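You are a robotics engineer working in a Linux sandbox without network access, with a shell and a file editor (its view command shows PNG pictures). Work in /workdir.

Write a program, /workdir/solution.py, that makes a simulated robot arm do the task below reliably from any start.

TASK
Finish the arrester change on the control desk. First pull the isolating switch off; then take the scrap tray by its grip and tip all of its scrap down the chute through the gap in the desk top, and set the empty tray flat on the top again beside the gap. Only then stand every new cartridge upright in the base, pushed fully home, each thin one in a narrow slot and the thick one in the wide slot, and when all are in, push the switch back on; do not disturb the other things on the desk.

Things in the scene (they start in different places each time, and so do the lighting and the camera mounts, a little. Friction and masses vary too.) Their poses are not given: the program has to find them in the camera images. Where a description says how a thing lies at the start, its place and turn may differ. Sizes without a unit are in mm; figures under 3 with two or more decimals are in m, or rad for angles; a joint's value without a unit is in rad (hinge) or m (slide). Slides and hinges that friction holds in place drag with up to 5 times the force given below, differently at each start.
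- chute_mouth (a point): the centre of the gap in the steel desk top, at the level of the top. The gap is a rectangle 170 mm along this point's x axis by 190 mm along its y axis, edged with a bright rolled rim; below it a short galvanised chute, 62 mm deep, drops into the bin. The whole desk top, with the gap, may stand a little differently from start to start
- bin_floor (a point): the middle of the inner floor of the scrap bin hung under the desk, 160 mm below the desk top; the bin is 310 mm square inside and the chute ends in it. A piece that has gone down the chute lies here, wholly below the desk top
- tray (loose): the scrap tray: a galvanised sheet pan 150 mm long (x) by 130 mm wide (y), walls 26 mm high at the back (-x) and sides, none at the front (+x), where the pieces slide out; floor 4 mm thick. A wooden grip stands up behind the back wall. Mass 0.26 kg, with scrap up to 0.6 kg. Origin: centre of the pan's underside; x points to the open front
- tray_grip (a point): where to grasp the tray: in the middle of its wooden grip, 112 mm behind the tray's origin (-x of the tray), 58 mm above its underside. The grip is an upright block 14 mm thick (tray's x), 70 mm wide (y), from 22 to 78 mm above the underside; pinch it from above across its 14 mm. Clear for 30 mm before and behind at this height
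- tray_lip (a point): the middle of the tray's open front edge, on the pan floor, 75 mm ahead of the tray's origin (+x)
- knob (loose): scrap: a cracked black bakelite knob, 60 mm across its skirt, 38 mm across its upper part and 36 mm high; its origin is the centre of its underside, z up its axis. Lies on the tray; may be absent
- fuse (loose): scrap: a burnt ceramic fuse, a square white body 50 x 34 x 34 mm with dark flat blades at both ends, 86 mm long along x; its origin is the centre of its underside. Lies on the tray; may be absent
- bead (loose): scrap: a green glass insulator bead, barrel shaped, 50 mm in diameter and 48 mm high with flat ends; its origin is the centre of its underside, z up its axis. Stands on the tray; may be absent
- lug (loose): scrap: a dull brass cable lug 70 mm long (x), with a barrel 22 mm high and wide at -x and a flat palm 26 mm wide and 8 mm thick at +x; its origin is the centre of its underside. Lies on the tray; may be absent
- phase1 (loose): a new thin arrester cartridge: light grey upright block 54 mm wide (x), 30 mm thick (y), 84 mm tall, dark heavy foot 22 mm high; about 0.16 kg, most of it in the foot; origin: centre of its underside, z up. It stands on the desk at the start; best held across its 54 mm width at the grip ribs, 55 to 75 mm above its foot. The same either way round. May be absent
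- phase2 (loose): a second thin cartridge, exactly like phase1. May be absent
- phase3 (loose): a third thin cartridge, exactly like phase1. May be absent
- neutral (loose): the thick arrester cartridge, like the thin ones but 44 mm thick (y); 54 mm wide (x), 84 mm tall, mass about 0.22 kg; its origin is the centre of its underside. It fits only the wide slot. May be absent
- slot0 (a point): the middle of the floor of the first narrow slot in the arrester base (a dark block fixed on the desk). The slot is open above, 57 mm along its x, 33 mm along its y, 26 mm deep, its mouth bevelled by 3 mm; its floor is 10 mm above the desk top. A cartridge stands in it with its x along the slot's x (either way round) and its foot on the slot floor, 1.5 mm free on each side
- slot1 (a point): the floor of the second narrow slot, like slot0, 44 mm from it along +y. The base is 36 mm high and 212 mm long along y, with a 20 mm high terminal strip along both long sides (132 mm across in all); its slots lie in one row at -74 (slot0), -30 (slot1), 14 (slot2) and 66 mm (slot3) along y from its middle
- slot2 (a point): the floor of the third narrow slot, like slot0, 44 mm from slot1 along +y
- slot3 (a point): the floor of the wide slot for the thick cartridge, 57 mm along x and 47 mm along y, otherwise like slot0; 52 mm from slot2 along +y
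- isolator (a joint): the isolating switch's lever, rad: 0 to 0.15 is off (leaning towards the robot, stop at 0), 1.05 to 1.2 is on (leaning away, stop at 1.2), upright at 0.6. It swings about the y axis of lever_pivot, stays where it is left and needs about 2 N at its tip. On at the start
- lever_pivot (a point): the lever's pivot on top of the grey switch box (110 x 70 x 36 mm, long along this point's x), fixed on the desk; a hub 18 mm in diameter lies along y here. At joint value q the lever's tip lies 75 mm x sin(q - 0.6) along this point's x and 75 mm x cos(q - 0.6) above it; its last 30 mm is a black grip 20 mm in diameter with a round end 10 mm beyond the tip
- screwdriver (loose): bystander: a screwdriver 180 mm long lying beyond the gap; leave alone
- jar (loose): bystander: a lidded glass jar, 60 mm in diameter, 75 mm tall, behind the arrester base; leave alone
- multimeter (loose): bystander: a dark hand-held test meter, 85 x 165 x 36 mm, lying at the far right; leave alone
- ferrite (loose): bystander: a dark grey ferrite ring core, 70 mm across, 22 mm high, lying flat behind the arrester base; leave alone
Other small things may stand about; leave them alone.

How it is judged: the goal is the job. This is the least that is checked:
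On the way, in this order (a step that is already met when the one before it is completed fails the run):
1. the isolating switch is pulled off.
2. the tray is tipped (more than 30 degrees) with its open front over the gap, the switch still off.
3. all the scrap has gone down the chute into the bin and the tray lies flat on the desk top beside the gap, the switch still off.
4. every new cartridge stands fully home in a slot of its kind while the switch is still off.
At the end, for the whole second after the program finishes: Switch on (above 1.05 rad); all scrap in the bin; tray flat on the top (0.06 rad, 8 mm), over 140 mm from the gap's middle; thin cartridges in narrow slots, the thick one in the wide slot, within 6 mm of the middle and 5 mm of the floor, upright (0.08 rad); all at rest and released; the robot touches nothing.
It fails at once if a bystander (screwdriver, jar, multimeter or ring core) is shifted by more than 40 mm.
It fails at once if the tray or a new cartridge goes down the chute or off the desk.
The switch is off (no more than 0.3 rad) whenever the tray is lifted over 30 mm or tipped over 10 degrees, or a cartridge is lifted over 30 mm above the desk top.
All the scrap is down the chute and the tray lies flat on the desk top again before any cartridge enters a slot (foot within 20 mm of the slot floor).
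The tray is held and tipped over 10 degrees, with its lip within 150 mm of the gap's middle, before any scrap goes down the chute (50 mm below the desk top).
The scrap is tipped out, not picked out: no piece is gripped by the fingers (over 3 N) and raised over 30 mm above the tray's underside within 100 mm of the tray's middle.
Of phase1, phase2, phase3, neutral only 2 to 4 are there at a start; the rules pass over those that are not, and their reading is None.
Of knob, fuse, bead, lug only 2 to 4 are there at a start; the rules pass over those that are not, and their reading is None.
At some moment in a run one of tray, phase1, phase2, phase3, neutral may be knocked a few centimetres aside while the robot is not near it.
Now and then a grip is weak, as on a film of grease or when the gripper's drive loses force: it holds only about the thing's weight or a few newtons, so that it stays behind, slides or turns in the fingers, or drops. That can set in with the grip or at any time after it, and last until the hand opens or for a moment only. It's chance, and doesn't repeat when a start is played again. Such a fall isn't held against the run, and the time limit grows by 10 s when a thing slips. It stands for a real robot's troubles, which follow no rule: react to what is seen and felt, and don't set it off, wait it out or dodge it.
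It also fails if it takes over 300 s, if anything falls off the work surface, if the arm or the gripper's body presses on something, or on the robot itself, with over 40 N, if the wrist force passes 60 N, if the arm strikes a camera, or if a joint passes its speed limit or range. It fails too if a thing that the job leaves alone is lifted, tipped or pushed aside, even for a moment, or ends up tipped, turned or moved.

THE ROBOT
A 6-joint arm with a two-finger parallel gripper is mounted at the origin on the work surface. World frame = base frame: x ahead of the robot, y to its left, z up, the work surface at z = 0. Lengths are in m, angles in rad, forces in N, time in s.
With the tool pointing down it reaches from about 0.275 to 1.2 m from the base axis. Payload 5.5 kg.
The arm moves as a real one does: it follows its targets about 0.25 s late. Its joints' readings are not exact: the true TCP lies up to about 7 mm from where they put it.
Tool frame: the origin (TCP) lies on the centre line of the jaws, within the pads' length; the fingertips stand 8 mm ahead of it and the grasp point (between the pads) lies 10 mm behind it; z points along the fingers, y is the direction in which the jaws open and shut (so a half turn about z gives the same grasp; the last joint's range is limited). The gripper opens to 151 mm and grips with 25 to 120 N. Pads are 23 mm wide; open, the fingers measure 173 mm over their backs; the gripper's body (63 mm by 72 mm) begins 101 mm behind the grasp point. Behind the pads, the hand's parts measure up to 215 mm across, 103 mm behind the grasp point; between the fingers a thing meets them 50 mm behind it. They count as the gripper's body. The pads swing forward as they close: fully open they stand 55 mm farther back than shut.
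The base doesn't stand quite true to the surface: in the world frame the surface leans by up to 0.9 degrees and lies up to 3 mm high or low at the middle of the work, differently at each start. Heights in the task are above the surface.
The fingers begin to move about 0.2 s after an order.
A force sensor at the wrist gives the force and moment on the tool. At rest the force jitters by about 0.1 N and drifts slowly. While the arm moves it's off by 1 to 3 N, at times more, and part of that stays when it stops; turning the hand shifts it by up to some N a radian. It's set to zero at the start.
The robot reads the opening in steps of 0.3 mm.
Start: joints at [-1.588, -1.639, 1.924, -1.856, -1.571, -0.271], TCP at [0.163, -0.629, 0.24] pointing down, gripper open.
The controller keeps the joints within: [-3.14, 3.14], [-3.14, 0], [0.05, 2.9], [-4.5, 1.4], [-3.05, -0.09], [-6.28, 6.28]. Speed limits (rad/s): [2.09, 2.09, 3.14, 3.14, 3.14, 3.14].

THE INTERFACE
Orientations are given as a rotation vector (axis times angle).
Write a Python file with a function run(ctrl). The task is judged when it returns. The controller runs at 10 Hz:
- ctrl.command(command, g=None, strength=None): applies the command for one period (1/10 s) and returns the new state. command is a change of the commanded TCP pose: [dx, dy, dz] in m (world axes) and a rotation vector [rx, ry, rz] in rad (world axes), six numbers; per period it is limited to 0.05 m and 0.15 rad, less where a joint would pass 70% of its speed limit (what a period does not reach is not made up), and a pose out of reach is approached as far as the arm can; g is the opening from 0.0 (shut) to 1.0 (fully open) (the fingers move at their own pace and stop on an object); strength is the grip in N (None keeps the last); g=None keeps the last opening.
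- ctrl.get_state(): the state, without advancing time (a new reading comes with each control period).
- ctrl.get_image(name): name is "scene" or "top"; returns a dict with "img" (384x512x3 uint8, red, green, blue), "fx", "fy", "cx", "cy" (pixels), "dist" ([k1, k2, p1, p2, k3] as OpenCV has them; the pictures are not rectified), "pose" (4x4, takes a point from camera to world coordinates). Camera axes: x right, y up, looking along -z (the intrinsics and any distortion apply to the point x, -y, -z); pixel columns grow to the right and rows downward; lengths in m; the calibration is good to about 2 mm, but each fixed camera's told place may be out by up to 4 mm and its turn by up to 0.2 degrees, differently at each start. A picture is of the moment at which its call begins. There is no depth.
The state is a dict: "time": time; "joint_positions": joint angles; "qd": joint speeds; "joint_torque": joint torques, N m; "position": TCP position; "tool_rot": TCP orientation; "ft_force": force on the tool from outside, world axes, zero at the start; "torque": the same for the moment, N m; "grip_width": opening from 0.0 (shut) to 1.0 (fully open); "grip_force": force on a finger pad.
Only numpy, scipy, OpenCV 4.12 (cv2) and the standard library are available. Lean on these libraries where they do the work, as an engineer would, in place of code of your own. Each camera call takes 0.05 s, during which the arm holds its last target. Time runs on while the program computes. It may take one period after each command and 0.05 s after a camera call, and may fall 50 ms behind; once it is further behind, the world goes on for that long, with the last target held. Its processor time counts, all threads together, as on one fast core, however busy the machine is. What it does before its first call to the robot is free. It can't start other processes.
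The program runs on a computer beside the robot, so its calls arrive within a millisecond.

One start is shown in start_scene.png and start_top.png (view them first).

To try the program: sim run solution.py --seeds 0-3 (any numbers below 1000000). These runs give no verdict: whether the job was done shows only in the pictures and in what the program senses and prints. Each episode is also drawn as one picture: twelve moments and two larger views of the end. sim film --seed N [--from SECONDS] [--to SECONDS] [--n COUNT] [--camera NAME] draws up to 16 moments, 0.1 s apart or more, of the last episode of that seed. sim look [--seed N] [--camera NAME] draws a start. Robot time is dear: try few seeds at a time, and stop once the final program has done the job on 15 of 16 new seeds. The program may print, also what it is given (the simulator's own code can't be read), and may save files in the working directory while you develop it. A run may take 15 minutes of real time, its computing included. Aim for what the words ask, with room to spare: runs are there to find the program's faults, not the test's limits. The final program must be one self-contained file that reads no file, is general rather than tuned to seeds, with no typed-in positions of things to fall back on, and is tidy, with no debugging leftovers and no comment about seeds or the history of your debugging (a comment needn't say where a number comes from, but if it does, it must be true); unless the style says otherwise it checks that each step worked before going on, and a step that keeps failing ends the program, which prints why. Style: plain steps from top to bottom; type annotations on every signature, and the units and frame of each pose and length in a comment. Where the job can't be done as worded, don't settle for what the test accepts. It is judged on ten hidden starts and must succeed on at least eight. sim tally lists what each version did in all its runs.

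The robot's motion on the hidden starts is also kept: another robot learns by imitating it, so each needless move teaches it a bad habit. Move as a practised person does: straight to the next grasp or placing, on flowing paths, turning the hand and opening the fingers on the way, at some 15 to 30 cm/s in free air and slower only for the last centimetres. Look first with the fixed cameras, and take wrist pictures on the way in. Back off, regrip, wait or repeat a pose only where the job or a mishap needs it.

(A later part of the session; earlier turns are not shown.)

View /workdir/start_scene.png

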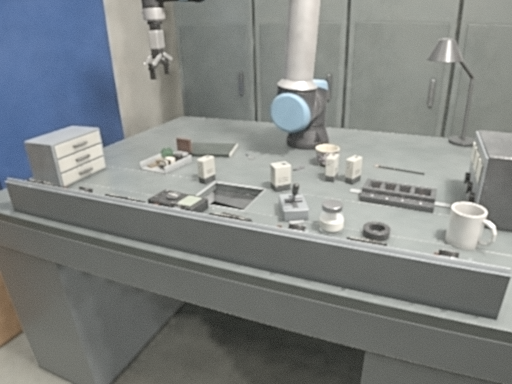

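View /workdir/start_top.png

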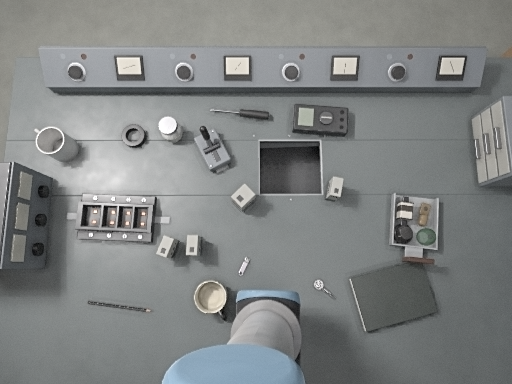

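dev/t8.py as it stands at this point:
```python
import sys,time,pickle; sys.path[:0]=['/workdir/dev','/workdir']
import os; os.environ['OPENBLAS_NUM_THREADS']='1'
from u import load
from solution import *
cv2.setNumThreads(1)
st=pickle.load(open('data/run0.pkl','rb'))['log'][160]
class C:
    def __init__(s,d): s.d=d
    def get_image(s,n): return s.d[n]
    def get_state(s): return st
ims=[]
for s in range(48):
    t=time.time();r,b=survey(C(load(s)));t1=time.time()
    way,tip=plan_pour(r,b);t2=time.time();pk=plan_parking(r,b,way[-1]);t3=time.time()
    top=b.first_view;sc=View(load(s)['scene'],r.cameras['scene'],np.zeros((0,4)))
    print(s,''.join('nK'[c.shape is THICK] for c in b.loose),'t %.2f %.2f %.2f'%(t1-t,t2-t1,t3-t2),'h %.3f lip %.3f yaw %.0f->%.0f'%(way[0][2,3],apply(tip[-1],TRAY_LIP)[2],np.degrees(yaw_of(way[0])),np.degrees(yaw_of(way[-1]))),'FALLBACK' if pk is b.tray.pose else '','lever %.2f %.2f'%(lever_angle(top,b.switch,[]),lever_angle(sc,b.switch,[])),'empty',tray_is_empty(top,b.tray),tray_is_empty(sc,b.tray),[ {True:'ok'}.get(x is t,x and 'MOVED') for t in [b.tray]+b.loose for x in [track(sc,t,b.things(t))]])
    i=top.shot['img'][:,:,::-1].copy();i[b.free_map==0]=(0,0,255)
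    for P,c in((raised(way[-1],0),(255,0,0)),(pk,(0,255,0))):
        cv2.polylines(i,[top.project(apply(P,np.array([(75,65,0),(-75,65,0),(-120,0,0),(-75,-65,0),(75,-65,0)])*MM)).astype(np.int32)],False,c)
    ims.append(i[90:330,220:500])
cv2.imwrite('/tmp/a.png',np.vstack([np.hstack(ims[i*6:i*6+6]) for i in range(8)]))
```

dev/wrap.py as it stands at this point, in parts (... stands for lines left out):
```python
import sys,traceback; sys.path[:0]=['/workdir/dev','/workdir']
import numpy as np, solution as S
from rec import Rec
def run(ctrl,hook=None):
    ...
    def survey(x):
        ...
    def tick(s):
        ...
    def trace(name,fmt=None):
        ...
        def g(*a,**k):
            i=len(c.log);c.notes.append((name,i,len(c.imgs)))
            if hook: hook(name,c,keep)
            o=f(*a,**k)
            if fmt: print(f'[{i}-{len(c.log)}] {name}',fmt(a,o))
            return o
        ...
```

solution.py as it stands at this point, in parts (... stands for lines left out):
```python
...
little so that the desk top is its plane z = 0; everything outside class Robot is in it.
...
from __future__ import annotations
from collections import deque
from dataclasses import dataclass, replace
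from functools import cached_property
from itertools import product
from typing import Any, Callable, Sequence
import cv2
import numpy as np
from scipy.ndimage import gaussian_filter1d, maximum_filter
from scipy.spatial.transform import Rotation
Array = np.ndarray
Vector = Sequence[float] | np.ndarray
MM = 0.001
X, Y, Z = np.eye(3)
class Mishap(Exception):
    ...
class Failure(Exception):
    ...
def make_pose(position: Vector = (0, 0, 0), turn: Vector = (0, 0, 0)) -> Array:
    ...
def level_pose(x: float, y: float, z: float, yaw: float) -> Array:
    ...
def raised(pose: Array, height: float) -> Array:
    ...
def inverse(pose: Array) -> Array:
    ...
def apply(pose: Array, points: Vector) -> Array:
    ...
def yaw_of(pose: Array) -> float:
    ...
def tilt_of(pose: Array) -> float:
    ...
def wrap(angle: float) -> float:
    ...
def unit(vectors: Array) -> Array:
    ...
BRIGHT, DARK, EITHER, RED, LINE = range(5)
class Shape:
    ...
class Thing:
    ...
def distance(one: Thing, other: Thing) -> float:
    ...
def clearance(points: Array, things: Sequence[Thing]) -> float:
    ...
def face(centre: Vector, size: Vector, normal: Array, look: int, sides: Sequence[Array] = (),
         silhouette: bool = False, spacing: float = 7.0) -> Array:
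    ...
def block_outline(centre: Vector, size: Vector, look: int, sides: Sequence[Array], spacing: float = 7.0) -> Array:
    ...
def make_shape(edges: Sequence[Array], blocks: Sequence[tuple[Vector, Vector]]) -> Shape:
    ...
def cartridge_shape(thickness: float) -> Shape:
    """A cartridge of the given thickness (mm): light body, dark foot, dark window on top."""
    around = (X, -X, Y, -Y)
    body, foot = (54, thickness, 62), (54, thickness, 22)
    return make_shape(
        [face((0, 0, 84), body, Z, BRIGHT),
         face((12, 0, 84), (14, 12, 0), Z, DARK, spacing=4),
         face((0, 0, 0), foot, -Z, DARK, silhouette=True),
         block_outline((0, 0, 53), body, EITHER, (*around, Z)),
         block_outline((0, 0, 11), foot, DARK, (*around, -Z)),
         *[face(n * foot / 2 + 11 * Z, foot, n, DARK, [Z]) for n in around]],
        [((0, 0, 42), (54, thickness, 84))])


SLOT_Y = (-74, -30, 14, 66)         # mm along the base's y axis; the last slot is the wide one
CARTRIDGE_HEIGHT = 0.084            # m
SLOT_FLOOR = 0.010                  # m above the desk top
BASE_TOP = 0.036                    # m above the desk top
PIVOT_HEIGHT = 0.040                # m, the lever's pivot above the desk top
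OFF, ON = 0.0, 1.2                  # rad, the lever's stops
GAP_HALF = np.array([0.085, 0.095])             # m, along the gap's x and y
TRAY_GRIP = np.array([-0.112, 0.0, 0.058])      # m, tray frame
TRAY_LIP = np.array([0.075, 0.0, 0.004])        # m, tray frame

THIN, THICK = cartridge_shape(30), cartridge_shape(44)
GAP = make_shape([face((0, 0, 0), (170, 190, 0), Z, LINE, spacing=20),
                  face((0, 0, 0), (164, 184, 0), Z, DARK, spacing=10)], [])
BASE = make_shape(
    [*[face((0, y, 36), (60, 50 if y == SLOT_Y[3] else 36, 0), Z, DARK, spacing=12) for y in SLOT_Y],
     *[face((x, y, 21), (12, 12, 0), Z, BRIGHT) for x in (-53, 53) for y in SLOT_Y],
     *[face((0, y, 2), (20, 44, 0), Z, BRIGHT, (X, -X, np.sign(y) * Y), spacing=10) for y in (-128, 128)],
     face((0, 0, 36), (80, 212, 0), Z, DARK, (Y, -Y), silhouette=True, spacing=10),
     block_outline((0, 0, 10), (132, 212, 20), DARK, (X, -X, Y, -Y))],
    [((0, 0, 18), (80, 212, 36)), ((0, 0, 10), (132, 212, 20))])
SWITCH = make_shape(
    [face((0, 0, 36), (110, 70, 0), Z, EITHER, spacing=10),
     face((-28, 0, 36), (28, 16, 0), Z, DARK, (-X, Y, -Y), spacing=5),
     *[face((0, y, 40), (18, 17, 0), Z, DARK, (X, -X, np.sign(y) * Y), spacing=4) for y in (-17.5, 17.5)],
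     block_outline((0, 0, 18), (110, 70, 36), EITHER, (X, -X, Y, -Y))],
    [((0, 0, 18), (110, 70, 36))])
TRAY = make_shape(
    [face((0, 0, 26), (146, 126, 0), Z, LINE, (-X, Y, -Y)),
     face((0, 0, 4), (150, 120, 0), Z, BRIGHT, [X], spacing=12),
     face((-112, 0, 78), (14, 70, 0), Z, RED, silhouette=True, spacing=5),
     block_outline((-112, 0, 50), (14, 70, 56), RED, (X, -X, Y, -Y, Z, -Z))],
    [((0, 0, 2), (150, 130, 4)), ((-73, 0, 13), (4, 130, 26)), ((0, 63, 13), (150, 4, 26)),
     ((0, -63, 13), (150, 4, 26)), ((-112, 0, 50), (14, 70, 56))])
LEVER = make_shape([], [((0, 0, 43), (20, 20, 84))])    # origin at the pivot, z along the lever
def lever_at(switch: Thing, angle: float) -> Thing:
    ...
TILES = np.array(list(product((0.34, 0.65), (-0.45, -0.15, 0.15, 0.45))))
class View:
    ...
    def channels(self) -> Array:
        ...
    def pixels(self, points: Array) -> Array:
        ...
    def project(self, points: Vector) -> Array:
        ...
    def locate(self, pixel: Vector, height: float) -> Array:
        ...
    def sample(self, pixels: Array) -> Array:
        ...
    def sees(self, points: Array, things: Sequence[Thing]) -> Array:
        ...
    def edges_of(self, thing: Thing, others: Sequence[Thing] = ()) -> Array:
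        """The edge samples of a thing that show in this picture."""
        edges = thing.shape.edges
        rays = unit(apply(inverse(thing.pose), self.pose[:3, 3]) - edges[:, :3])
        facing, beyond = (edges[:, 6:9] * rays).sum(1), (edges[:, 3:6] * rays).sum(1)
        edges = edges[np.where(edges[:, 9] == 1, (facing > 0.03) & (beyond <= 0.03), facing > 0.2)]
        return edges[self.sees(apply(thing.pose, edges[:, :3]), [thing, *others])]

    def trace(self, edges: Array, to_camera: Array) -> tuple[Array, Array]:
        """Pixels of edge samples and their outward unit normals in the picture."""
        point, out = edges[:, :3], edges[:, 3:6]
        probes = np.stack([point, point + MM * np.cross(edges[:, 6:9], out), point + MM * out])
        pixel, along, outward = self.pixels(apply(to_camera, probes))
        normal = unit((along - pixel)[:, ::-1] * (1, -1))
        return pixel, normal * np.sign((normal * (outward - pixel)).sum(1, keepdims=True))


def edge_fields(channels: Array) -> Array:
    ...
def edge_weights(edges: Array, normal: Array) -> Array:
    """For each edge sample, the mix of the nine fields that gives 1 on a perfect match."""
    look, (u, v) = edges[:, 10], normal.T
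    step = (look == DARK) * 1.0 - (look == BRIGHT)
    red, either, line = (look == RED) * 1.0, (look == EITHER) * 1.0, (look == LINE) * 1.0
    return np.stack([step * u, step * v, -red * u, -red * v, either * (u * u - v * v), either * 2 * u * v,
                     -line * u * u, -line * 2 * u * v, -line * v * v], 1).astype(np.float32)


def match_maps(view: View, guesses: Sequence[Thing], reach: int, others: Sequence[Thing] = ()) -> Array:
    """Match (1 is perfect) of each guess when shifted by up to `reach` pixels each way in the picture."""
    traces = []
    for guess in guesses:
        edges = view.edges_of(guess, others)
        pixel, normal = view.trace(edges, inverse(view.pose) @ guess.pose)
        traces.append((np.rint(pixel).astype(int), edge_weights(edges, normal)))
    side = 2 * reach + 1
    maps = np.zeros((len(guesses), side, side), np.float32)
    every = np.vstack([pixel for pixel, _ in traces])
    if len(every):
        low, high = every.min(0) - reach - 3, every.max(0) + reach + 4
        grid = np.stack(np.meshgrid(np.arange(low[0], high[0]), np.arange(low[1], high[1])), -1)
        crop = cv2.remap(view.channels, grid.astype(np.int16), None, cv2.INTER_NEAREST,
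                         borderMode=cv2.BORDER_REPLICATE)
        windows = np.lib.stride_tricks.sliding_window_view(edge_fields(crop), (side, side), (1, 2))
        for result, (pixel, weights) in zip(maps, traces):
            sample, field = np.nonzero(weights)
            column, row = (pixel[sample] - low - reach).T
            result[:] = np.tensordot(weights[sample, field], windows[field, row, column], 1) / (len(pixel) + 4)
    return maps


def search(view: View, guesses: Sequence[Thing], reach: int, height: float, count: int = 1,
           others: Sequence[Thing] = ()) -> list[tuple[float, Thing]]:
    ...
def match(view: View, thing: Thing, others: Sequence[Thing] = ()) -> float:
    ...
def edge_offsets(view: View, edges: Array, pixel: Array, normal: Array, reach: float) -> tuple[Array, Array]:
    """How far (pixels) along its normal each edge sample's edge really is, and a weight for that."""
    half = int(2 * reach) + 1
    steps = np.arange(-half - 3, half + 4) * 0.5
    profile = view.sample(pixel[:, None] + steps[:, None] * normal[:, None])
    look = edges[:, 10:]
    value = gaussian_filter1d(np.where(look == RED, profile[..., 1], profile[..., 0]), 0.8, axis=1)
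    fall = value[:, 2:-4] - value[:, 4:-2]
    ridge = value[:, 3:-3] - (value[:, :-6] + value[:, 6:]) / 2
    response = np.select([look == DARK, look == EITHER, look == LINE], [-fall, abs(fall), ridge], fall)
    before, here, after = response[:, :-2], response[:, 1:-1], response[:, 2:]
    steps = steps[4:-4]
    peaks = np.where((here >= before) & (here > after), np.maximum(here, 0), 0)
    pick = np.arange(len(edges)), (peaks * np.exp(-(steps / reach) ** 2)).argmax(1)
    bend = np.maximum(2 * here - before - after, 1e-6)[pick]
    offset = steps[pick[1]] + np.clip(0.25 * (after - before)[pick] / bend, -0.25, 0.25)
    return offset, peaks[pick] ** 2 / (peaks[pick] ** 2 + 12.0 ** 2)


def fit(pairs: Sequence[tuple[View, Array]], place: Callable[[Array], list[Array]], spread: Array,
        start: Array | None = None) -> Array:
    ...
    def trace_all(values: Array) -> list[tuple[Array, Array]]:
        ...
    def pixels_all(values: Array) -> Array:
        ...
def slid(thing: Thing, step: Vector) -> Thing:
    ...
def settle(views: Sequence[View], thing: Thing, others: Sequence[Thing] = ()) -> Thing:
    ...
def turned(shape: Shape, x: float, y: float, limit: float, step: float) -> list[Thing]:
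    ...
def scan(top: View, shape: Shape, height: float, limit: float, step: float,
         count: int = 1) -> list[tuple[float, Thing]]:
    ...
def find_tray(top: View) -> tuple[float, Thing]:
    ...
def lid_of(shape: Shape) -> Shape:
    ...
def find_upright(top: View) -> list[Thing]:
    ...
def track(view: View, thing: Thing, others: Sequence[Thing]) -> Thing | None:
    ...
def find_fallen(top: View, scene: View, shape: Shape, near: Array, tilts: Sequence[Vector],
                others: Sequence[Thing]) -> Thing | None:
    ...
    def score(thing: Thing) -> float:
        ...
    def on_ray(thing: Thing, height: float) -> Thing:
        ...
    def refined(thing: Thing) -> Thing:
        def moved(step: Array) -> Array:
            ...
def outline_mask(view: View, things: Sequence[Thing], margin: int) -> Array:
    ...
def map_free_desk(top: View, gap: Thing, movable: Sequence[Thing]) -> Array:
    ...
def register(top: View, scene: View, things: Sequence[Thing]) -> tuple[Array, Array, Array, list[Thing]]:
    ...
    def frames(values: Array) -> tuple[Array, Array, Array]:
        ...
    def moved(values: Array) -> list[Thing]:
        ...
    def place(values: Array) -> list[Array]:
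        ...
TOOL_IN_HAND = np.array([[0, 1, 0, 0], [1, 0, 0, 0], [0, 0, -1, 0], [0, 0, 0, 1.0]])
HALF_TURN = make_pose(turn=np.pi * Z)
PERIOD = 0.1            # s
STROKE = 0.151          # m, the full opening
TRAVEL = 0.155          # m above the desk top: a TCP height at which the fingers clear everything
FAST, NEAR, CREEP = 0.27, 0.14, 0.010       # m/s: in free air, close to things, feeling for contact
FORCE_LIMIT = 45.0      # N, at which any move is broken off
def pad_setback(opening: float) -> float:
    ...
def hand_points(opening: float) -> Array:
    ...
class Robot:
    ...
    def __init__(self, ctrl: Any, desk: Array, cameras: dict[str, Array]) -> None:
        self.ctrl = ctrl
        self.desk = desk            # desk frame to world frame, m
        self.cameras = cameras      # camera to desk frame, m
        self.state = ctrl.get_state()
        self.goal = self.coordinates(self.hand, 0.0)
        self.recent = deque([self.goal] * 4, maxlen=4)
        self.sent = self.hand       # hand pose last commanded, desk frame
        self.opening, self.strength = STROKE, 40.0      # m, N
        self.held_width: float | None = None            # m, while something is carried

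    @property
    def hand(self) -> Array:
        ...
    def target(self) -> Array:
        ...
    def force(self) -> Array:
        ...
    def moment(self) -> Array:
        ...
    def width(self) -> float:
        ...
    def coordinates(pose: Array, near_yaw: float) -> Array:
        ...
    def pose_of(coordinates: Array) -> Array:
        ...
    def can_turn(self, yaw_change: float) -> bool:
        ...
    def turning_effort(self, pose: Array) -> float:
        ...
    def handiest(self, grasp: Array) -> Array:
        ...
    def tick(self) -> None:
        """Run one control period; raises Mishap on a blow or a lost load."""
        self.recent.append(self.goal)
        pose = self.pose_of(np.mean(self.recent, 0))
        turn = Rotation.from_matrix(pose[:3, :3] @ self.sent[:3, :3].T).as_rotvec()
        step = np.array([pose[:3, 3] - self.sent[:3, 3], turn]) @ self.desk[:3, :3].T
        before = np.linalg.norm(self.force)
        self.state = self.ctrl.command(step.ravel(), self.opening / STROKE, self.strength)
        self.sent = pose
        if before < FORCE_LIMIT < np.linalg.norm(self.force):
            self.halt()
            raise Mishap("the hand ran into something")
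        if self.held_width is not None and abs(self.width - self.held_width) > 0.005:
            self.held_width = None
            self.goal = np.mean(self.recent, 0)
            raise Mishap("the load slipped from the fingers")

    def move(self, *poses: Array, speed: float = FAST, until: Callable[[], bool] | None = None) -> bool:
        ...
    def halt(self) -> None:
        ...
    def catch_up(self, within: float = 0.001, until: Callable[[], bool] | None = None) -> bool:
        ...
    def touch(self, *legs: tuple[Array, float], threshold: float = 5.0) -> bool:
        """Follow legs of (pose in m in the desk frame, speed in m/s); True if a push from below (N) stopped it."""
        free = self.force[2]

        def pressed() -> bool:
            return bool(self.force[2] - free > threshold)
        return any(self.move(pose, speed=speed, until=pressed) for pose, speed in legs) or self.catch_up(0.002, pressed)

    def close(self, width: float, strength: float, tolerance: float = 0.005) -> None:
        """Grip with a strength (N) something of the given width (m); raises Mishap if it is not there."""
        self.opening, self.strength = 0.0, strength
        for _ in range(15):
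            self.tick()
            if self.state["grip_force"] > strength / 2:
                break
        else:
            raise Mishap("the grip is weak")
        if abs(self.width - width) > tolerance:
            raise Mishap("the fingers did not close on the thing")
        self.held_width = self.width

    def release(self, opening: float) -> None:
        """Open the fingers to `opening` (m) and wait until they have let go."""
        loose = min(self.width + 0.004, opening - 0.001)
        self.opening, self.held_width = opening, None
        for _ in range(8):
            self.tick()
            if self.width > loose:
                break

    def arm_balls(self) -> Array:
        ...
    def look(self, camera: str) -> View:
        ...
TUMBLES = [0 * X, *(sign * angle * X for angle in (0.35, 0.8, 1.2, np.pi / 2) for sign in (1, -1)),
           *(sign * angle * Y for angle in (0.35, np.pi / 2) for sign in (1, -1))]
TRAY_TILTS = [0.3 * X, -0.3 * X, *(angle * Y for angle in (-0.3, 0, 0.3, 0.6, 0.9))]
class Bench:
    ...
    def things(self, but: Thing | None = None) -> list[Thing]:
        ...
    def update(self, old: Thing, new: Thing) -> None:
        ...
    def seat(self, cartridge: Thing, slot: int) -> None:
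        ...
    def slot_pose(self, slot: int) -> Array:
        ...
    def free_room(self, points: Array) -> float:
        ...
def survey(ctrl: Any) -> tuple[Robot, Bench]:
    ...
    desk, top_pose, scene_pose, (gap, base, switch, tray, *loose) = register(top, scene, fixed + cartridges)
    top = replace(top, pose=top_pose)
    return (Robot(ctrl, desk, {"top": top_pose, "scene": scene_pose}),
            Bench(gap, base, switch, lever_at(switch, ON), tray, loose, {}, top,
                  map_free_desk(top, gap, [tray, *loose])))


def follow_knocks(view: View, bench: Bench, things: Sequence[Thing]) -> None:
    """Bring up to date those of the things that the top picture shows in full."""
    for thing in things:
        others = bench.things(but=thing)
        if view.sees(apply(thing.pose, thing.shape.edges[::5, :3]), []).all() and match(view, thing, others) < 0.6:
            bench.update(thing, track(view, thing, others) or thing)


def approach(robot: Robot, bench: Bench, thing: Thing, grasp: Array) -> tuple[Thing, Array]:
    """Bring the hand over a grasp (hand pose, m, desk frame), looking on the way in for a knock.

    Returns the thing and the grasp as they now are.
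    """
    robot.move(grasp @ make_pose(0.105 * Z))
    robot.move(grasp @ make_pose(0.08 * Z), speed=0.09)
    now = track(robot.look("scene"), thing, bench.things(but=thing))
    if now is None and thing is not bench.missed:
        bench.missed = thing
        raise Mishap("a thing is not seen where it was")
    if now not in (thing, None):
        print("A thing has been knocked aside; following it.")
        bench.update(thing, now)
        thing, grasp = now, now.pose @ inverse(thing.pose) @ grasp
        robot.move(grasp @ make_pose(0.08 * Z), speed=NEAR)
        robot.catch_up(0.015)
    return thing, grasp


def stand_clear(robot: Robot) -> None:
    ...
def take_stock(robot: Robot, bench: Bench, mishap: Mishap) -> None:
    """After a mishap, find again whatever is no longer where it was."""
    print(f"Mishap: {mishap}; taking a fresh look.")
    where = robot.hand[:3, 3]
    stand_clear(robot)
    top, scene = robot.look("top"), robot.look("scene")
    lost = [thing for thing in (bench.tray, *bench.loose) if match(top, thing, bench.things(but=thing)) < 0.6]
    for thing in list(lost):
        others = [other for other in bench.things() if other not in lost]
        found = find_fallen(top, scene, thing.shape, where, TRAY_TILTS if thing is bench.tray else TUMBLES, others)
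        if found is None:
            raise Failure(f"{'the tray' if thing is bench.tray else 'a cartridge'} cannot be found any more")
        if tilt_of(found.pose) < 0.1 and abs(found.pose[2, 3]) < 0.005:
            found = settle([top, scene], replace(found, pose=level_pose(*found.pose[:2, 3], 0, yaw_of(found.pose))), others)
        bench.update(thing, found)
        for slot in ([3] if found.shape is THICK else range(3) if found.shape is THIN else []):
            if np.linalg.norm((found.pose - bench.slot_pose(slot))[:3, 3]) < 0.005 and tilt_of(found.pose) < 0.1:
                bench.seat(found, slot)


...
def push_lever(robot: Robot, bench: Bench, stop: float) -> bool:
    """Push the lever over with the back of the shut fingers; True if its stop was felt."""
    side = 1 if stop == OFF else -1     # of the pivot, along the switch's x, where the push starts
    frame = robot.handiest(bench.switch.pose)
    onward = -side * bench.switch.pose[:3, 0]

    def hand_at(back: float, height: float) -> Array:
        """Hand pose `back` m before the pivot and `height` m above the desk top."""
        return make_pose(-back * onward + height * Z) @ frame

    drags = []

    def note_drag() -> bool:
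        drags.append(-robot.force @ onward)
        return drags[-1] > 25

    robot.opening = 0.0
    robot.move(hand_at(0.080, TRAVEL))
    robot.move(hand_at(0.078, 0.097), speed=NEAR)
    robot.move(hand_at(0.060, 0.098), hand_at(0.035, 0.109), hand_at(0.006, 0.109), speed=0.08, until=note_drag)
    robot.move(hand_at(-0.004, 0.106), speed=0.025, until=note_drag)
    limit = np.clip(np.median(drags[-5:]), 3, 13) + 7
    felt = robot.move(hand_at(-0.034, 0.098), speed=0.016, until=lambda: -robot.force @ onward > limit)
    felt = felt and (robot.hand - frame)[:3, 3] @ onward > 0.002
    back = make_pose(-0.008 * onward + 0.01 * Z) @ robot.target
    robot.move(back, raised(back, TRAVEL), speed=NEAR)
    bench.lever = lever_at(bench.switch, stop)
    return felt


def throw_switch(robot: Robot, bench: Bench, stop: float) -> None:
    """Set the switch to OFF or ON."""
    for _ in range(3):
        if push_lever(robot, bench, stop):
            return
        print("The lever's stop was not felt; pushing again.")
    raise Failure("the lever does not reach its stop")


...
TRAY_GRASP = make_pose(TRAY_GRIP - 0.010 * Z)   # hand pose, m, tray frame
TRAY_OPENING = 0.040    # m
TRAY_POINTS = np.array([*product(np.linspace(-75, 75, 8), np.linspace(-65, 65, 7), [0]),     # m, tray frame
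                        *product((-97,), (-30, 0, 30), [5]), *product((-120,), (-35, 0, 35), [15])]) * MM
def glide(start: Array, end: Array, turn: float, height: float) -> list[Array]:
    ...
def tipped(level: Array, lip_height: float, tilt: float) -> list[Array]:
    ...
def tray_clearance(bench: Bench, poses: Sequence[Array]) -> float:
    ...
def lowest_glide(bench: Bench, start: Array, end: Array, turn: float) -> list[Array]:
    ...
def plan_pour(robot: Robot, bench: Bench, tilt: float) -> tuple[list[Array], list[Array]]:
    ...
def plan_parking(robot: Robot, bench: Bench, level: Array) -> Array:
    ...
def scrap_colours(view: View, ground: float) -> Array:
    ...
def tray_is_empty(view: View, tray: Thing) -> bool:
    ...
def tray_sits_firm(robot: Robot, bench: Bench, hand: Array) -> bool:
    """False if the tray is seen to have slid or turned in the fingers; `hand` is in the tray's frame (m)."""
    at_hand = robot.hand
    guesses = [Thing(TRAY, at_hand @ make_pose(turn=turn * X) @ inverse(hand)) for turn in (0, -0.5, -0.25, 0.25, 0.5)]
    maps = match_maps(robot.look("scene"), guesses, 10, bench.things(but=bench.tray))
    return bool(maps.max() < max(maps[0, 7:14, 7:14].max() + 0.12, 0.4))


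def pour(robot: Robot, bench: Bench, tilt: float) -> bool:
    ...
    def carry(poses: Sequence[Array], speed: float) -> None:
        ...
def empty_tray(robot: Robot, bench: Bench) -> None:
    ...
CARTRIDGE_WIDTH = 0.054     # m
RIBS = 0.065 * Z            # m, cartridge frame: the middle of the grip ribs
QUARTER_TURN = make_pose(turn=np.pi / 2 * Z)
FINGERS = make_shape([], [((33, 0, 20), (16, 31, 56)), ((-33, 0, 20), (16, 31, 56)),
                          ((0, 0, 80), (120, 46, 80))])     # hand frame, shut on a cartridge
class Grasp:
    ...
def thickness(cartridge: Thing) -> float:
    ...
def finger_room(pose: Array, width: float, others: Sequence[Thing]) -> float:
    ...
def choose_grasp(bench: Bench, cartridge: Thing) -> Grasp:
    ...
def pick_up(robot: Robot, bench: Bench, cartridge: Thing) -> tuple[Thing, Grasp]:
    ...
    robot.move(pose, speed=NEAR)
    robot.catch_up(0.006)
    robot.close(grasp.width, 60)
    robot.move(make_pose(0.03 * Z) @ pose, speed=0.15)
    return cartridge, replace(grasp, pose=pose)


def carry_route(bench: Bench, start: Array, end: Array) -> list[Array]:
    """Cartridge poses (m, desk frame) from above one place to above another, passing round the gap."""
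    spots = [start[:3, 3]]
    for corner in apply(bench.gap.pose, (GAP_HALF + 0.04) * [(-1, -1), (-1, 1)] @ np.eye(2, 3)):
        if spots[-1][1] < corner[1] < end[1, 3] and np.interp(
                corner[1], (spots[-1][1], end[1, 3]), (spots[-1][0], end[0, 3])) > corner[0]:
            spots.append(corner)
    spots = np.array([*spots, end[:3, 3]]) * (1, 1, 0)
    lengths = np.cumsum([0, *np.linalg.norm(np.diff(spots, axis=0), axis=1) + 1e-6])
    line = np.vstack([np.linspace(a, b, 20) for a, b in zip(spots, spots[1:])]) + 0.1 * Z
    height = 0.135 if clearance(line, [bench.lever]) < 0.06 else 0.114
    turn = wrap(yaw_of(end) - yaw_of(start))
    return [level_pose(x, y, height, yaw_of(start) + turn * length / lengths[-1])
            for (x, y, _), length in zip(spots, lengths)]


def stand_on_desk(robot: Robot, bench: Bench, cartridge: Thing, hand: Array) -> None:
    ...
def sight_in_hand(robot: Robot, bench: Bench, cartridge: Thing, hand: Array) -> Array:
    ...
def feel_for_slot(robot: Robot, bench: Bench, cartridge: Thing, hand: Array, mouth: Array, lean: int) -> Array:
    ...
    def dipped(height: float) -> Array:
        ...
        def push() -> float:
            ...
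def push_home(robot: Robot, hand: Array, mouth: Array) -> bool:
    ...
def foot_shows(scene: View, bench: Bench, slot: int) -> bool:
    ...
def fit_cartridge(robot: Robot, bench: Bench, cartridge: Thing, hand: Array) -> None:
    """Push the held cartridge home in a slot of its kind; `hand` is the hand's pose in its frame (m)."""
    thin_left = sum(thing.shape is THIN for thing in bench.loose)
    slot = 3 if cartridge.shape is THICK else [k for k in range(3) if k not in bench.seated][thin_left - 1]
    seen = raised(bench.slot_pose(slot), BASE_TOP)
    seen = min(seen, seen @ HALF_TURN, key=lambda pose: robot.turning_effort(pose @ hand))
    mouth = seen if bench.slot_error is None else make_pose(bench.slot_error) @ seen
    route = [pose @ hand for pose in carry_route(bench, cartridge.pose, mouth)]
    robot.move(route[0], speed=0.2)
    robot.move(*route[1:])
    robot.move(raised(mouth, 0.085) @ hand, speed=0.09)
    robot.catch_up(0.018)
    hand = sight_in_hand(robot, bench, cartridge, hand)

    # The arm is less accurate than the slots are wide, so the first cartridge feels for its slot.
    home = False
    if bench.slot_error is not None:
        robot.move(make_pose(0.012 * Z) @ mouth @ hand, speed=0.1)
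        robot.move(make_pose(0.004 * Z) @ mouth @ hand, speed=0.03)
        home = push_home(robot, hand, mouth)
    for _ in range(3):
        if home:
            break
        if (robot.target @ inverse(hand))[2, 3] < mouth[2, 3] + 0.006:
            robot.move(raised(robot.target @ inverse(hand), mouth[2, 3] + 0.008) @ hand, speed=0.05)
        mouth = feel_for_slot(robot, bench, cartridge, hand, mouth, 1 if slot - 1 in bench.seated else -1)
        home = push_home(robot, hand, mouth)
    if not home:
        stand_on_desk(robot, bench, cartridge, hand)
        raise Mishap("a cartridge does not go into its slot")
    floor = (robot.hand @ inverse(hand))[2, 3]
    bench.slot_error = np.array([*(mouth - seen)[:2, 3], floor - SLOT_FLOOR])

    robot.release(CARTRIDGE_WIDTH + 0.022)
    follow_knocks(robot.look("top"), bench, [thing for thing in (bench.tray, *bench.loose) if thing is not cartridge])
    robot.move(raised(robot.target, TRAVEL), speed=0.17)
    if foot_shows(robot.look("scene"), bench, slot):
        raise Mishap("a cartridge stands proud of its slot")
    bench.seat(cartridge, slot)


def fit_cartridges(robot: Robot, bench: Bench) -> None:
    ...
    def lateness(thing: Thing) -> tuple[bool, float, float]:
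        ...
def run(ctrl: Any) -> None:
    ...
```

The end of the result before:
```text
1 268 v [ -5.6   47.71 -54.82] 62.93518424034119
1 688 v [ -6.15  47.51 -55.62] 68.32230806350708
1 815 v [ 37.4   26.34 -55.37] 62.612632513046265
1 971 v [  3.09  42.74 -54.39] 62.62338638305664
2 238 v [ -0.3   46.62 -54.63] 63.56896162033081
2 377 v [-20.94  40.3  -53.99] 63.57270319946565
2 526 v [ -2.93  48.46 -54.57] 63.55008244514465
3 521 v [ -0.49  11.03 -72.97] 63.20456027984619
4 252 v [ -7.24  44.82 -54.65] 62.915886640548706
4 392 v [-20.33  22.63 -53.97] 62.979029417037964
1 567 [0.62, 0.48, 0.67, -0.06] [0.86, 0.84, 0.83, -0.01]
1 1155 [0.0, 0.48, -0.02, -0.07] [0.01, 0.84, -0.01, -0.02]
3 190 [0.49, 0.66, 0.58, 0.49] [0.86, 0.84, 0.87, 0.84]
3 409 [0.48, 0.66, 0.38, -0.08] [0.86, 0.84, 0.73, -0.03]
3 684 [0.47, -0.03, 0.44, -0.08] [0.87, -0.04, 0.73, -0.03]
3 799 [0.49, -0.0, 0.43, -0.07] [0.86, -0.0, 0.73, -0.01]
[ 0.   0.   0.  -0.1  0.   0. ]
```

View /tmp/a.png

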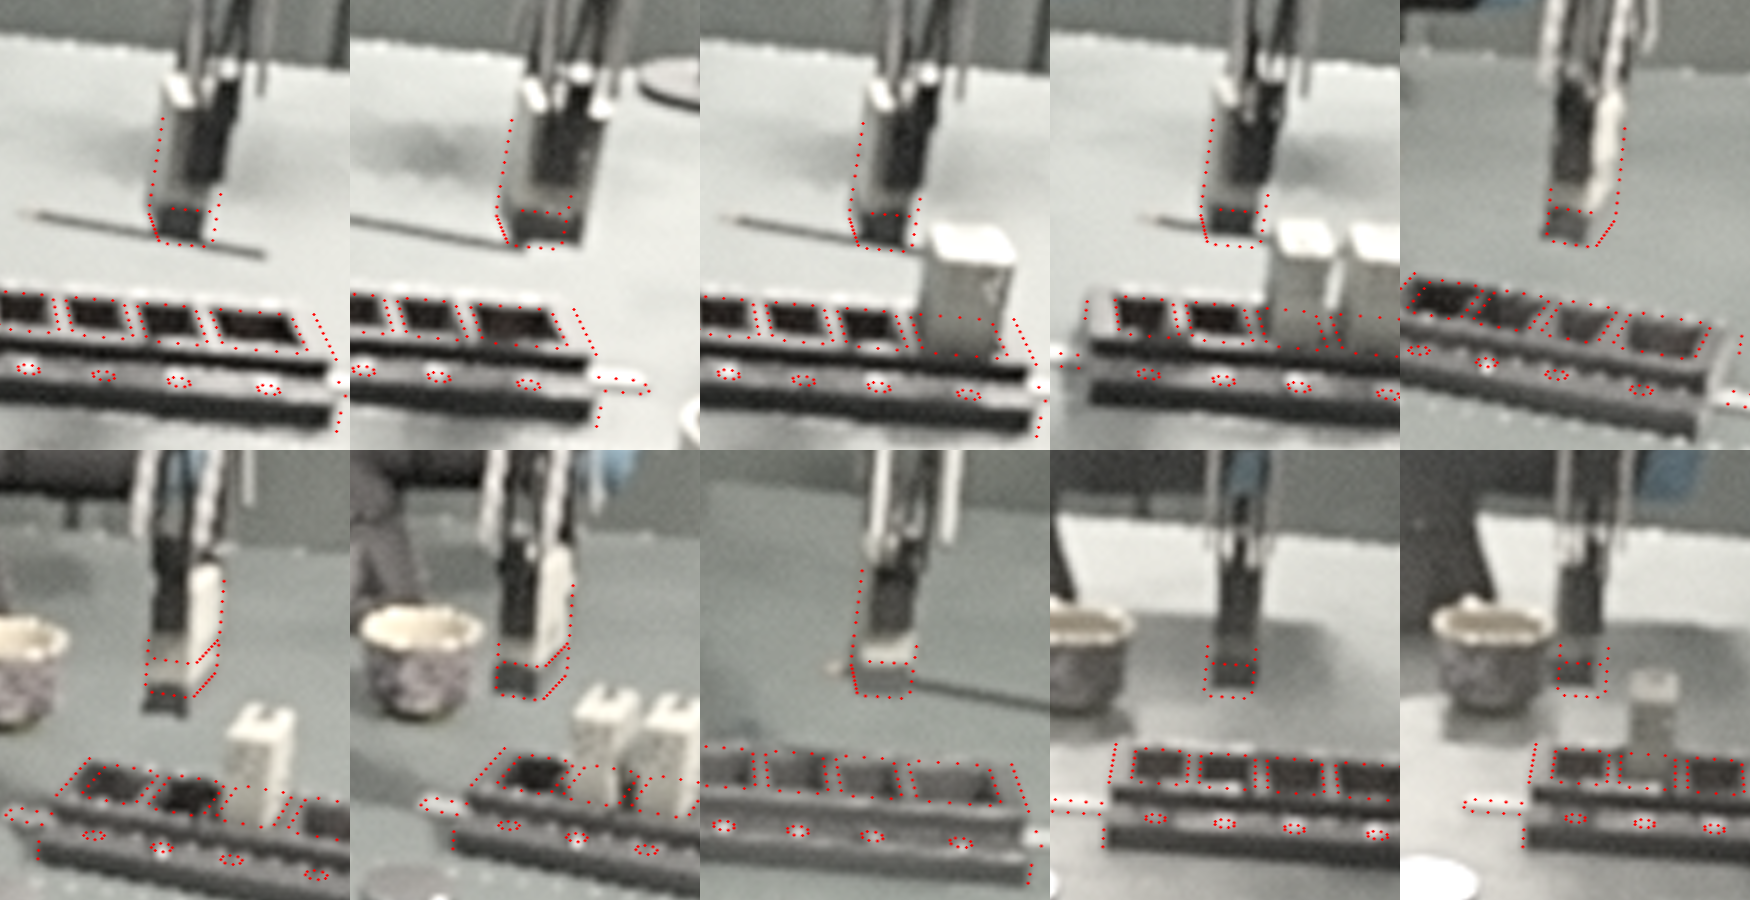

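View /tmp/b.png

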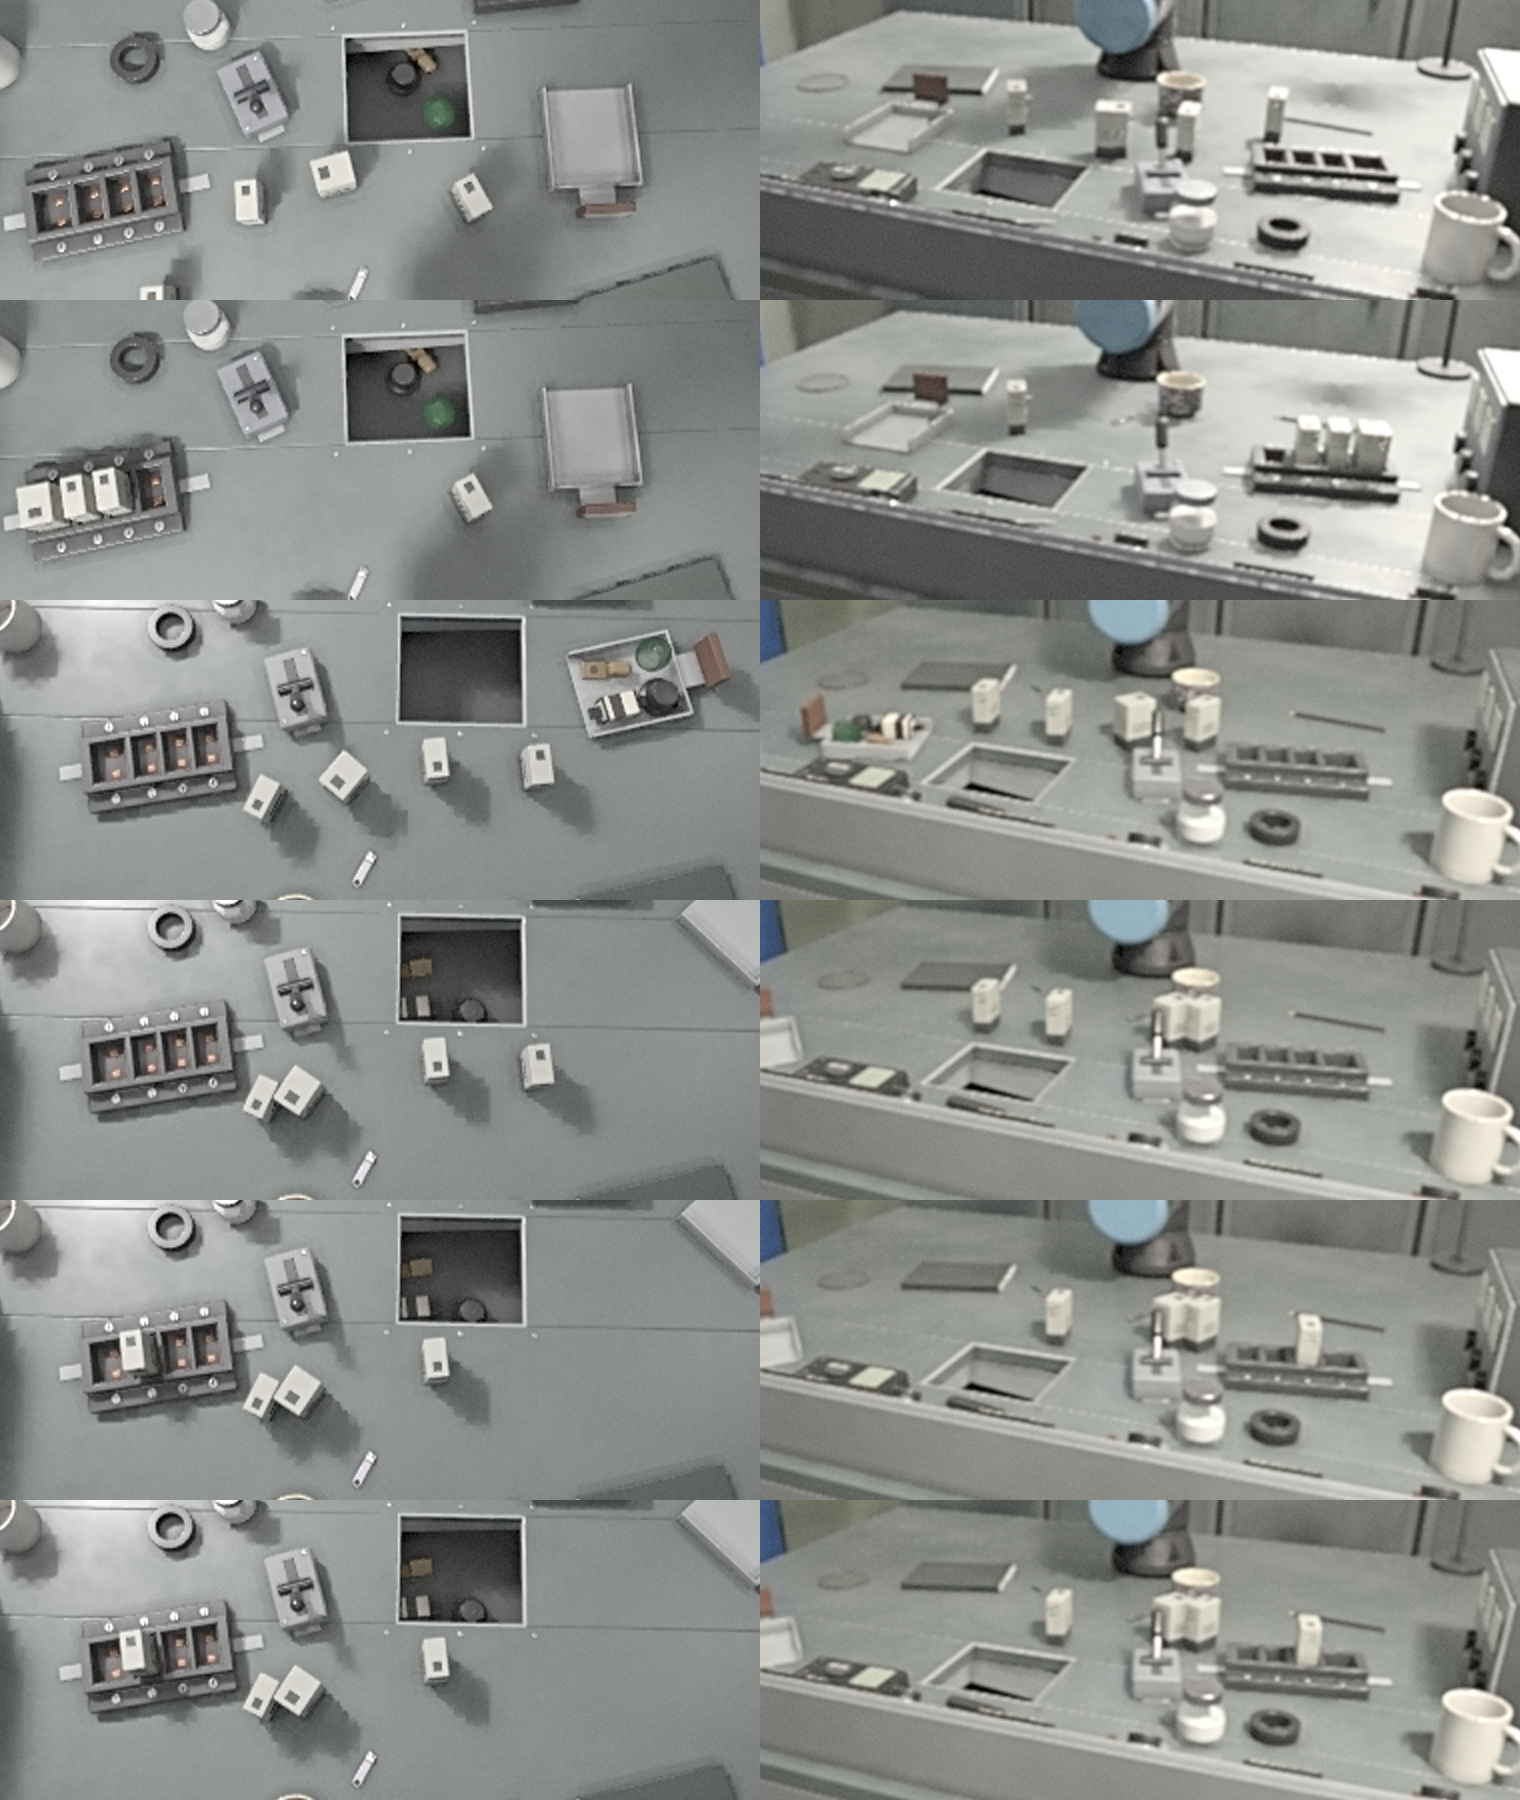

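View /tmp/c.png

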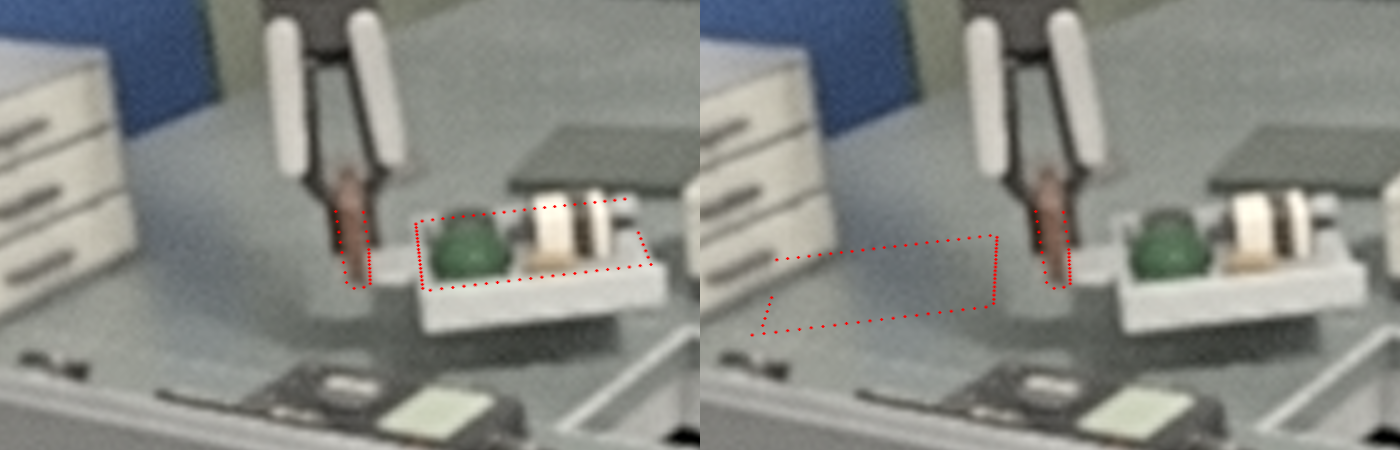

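```bash
cd /workdir; cat > dev/ed.py <<'E'
class Ed:
    def __init__(s,p='/workdir/solution.py'): s.p=p;s.t=open(p).read()
    def r(s,a,b,n=1):
        assert s.t.count(a)>=1,('missing',a);assert n==0 or s.t.count(a)==n,('count',s.t.count(a),a);s.t=s.t.replace(a,b)
    def between(s,a,b,new):
        i=s.t.index(a);j=s.t.index(b,i+1);s.t=s.t[:i]+new+s.t[j:]
    def save(s): open(s.p,'w').write(s.t)
E
rm dev/p2_robot.py dev/p3_job.py; python3 - <<'E'
import sys;sys.path.insert(0,'dev')
from ed import Ed
e=Ed()
e.between('        """The edge samples of a thing that show in this picture."""','    def trace(','''        """The edge samples of a thing that show, with a last column for how squarely they are seen (0 to 1)."""
        edges = thing.shape.edges
        rays = unit(apply(inverse(thing.pose), self.pose[:3, 3]) - edges[:, :3])
        facing, beyond = (edges[:, 6:9] * rays).sum(1), (edges[:, 3:6] * rays).sum(1)
        edges = np.c_[edges, np.hypot(facing, beyond) * np.minimum(facing / 0.3, 1)]
        edges = edges[(facing > 0.05) & ((edges[:, 9] == 0) | (beyond < 0.12))]
        return edges[self.sees(apply(thing.pose, edges[:, :3]), [thing, *others])]

''')
e.r('''    return np.stack([step * u, step * v, -red * u, -red * v, either * (u * u - v * v), either * 2 * u * v,
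                     -line * u * u, -line * 2 * u * v, -line * v * v], 1).astype(np.float32)''','''    mix = np.stack([step * u, step * v, -red * u, -red * v, either * (u * u - v * v), either * 2 * u * v,
                    -line * u * u, -line * 2 * u * v, -line * v * v], 1)
    return (mix * edges[:, 11:] / (edges[:, 11].sum() + 4)).astype(np.float32)''')
e.r('"""For each edge sample, the mix of the nine fields that gives 1 on a perfect match."""','"""For each edge sample, its mix of the nine fields; on a perfect match they add up to nearly 1."""')
e.r("windows[field, row, column], 1) / (len(pixel) + 4)","windows[field, row, column], 1)")
e.r("look = edges[:, 10:]","look = edges[:, 10:11]")
e.r("return offset, peaks[pick] ** 2","return offset, edges[:, 11] * peaks[pick] ** 2")
e.r('''     face((-112, 0, 78), (14, 70, 0), Z, RED''','''     block_outline((0, 0, 13), (150, 130, 26), EITHER, [-Z], spacing=14),
     face((-112, 0, 78), (14, 70, 0), Z, RED''')
# lever
e.between("    frame = robot.handiest(bench.switch.pose)\n","    felt = felt and",'''    onward = -side * bench.switch.pose[:3, 0]
    # Leaning the hand back makes the fingers lift the lever's round end instead of jamming on it.
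    frame = make_pose(bench.switch.pose[:3, 3], 0.3 * np.cross(onward, Z)) @ level_pose(
        0, 0, 0, yaw_of(robot.handiest(bench.switch.pose)))

    def hand_at(back: float, height: float) -> Array:
        """Hand pose `back` m before the pivot and `height` m above the desk top."""
        return make_pose(-back * onward + height * Z) @ frame

    drags = []

    def note_drag() -> bool:
        drags.append(-robot.force @ onward)
        return drags[-1] > 28

    robot.opening = 0.0
    robot.move(hand_at(0.086, TRAVEL))
    robot.move(hand_at(0.084, 0.108), speed=NEAR)
    jammed = (robot.move(hand_at(0.080, 0.095), hand_at(0.070, 0.095), hand_at(0.052, 0.106), speed=0.045,
                         until=note_drag)
              or robot.move(hand_at(0.030, 0.110), hand_at(0.008, 0.107), speed=0.08, until=note_drag)
              or robot.move(hand_at(-0.003, 0.103), speed=0.025, until=note_drag))
    limit = np.clip(np.median(drags[-5:]), 3, 13) + 7       # N: clearly more than the lever's friction
    felt = jammed or robot.move(hand_at(-0.032, 0.094), speed=0.016, until=lambda: -robot.force @ onward > limit)
''')
# weak grip
e.r("        self.held_width: float | None = None            # m, while something is carried\n","        self.held_width: float | None = None            # m, while something is carried\n        self.grip_sagged = False                        # whether this grip has lost force at any time\n")
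e.r('''        if self.held_width is not None and abs(self.width - self.held_width) > 0.005:
            self.held_width = None
            self.goal = np.mean(self.recent, 0)
            raise Mishap("the load slipped from the fingers")
''','''        if self.held_width is not None:
            self.grip_sagged |= bool(self.state["grip_force"] < 0.6 * self.strength)
            if abs(self.width - self.held_width) > 0.005:
                self.held_width = None
                self.goal = np.mean(self.recent, 0)
                raise Mishap("the load slipped from the fingers")
''')
e.between("    def close(","    def release(",'''    def close(self, width: float, strength: float, tolerance: float = 0.005) -> None:
        """Grip with a strength (N) something of the given width (m); raises Mishap if it is not there."""
        self.opening, self.strength = 0.0, strength
        for _ in range(12):
            self.tick()
            if self.state["grip_force"] > 0.6 * strength:
                break
        if abs(self.width - width) > tolerance:
            raise Mishap("the fingers did not close on the thing")
        self.held_width, self.grip_sagged = self.width, False

''')
e.r("return bool(maps.max() < max(maps[0, 7:14, 7:14].max() + 0.12, 0.4))","return not robot.grip_sagged and bool(maps.max() < max(maps[0, 7:14, 7:14].max() + 0.2, 0.45))")
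e.r('"""False if the tray is seen to have slid or turned in the fingers;','"""False if the grip has sagged or the tray is seen to have shifted;')
# stock
e.between("def follow_knocks","def approach(",'''def in_place(top: View, thing: Thing) -> bool:
    """Whether the top picture shows the tray, or a standing cartridge, where it is believed to be."""
    if thing.shape is TRAY:
        return match(top, thing) > 0.5
    return tilt_of(thing.pose) < 0.05 and match(top, replace(thing, shape=lid_of(thing.shape))) > 0.72


def follow_knocks(top: View, bench: Bench, things: Sequence[Thing]) -> None:
    """Bring up to date those of the things that the top picture shows in full."""
    for thing in things:
        if top.sees(apply(thing.pose, thing.shape.edges[::5, :3]), []).all() and not in_place(top, thing):
            bench.update(thing, track(top, thing, bench.things(but=thing)) or thing)


''')
e.r("if match(top, thing, bench.things(but=thing)) < 0.6]","if not in_place(top, thing)]")
e.between("    for _ in range(3):\n        if home:","    floor = (robot.hand",'''    for _ in range(2):
        height = (robot.target @ inverse(hand))[2, 3] - mouth[2, 3]
        if home or height < -0.008 or robot.grip_sagged and height < 0.006:
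            break
        if height < 0.006:
            robot.move(make_pose((0.008 - height) * Z) @ robot.target, speed=0.05)
        mouth = feel_for_slot(robot, bench, cartridge, hand, mouth, 1 if slot - 1 in bench.seated else -1)
        home = push_home(robot, hand, mouth)
    if not home:
        if (robot.target @ inverse(hand))[2, 3] > mouth[2, 3] - 0.008:     # deeper in, it may as well be let go
            stand_on_desk(robot, bench, cartridge, hand)
        raise Mishap("a cartridge does not go home")
''')
e.r("    bench.slot_error = np.array([*(mouth - seen)[:2, 3], floor - SLOT_FLOOR])\n","    if not robot.grip_sagged:\n        bench.slot_error = np.array([*(mouth - seen)[:2, 3], floor - SLOT_FLOOR])\n")
e.save()
E
cat > dev/wrapfeel.py <<'E'
import sys; sys.path[:0]=['/workdir/dev','/workdir']
import wrap, solution as S
def hook(name,c,keep):
    if name=='carry_route': keep['b'].slot_error=None
def run(ctrl):
    f=S.fit_cartridge
    def g(robot,bench,*a):
        bench.slot_error=None;return f(robot,bench,*a)
    S.fit_cartridge=g
    def stop(r,b,m): raise S.Failure(str(m))
    S.take_stock=stop
    wrap.run(ctrl)
E
python3 - <<'E'
s=open('/workdir/dev/wrap.py').read()
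s=s.replace("            if fmt: print","            if name in('sight_in_hand','feel_for_slot'): c.notes.append((name+'_io',(a[2].shape is S.THICK,a[3],o,a[4] if len(a)>4 else None),len(c.imgs)))\n            if fmt: print")
open('/workdir/dev/wrap.py','w').write(s)
E
python3 dev/t8.py | awk '{print $1,$2,$NF}' 2>&1 | tail -3; sed -i "s/'lever %.2f %.2f'%(lever_angle(top,b.switch,\[\]),lever_angle(sc,b.switch,\[\])),/'%.2f'%match(top,b.tray),[in_place(top,t) for t in b.loose].count(False),/" dev/t8.py; python3 dev/t8.py | cut -c1-150
```

```text
Traceback (most recent call last):
  File "/workdir/dev/t8.py", line 14, in <module>
    way,tip=plan_pour(r,b);t2=time.time();pk=plan_parking(r,b,way[-1]);t3=time.time()
            ~~~~~~~~~^^^^^
TypeError: plan_pour() missing 1 required positional argument: 'tilt'
Traceback (most recent call last):
  File "/workdir/dev/t8.py", line 14, in <module>
    way,tip=plan_pour(r,b);t2=time.time();pk=plan_parking(r,b,way[-1]);t3=time.time()
            ~~~~~~~~~^^^^^
TypeError: plan_pour() missing 1 required positional argument: 'tilt'
```

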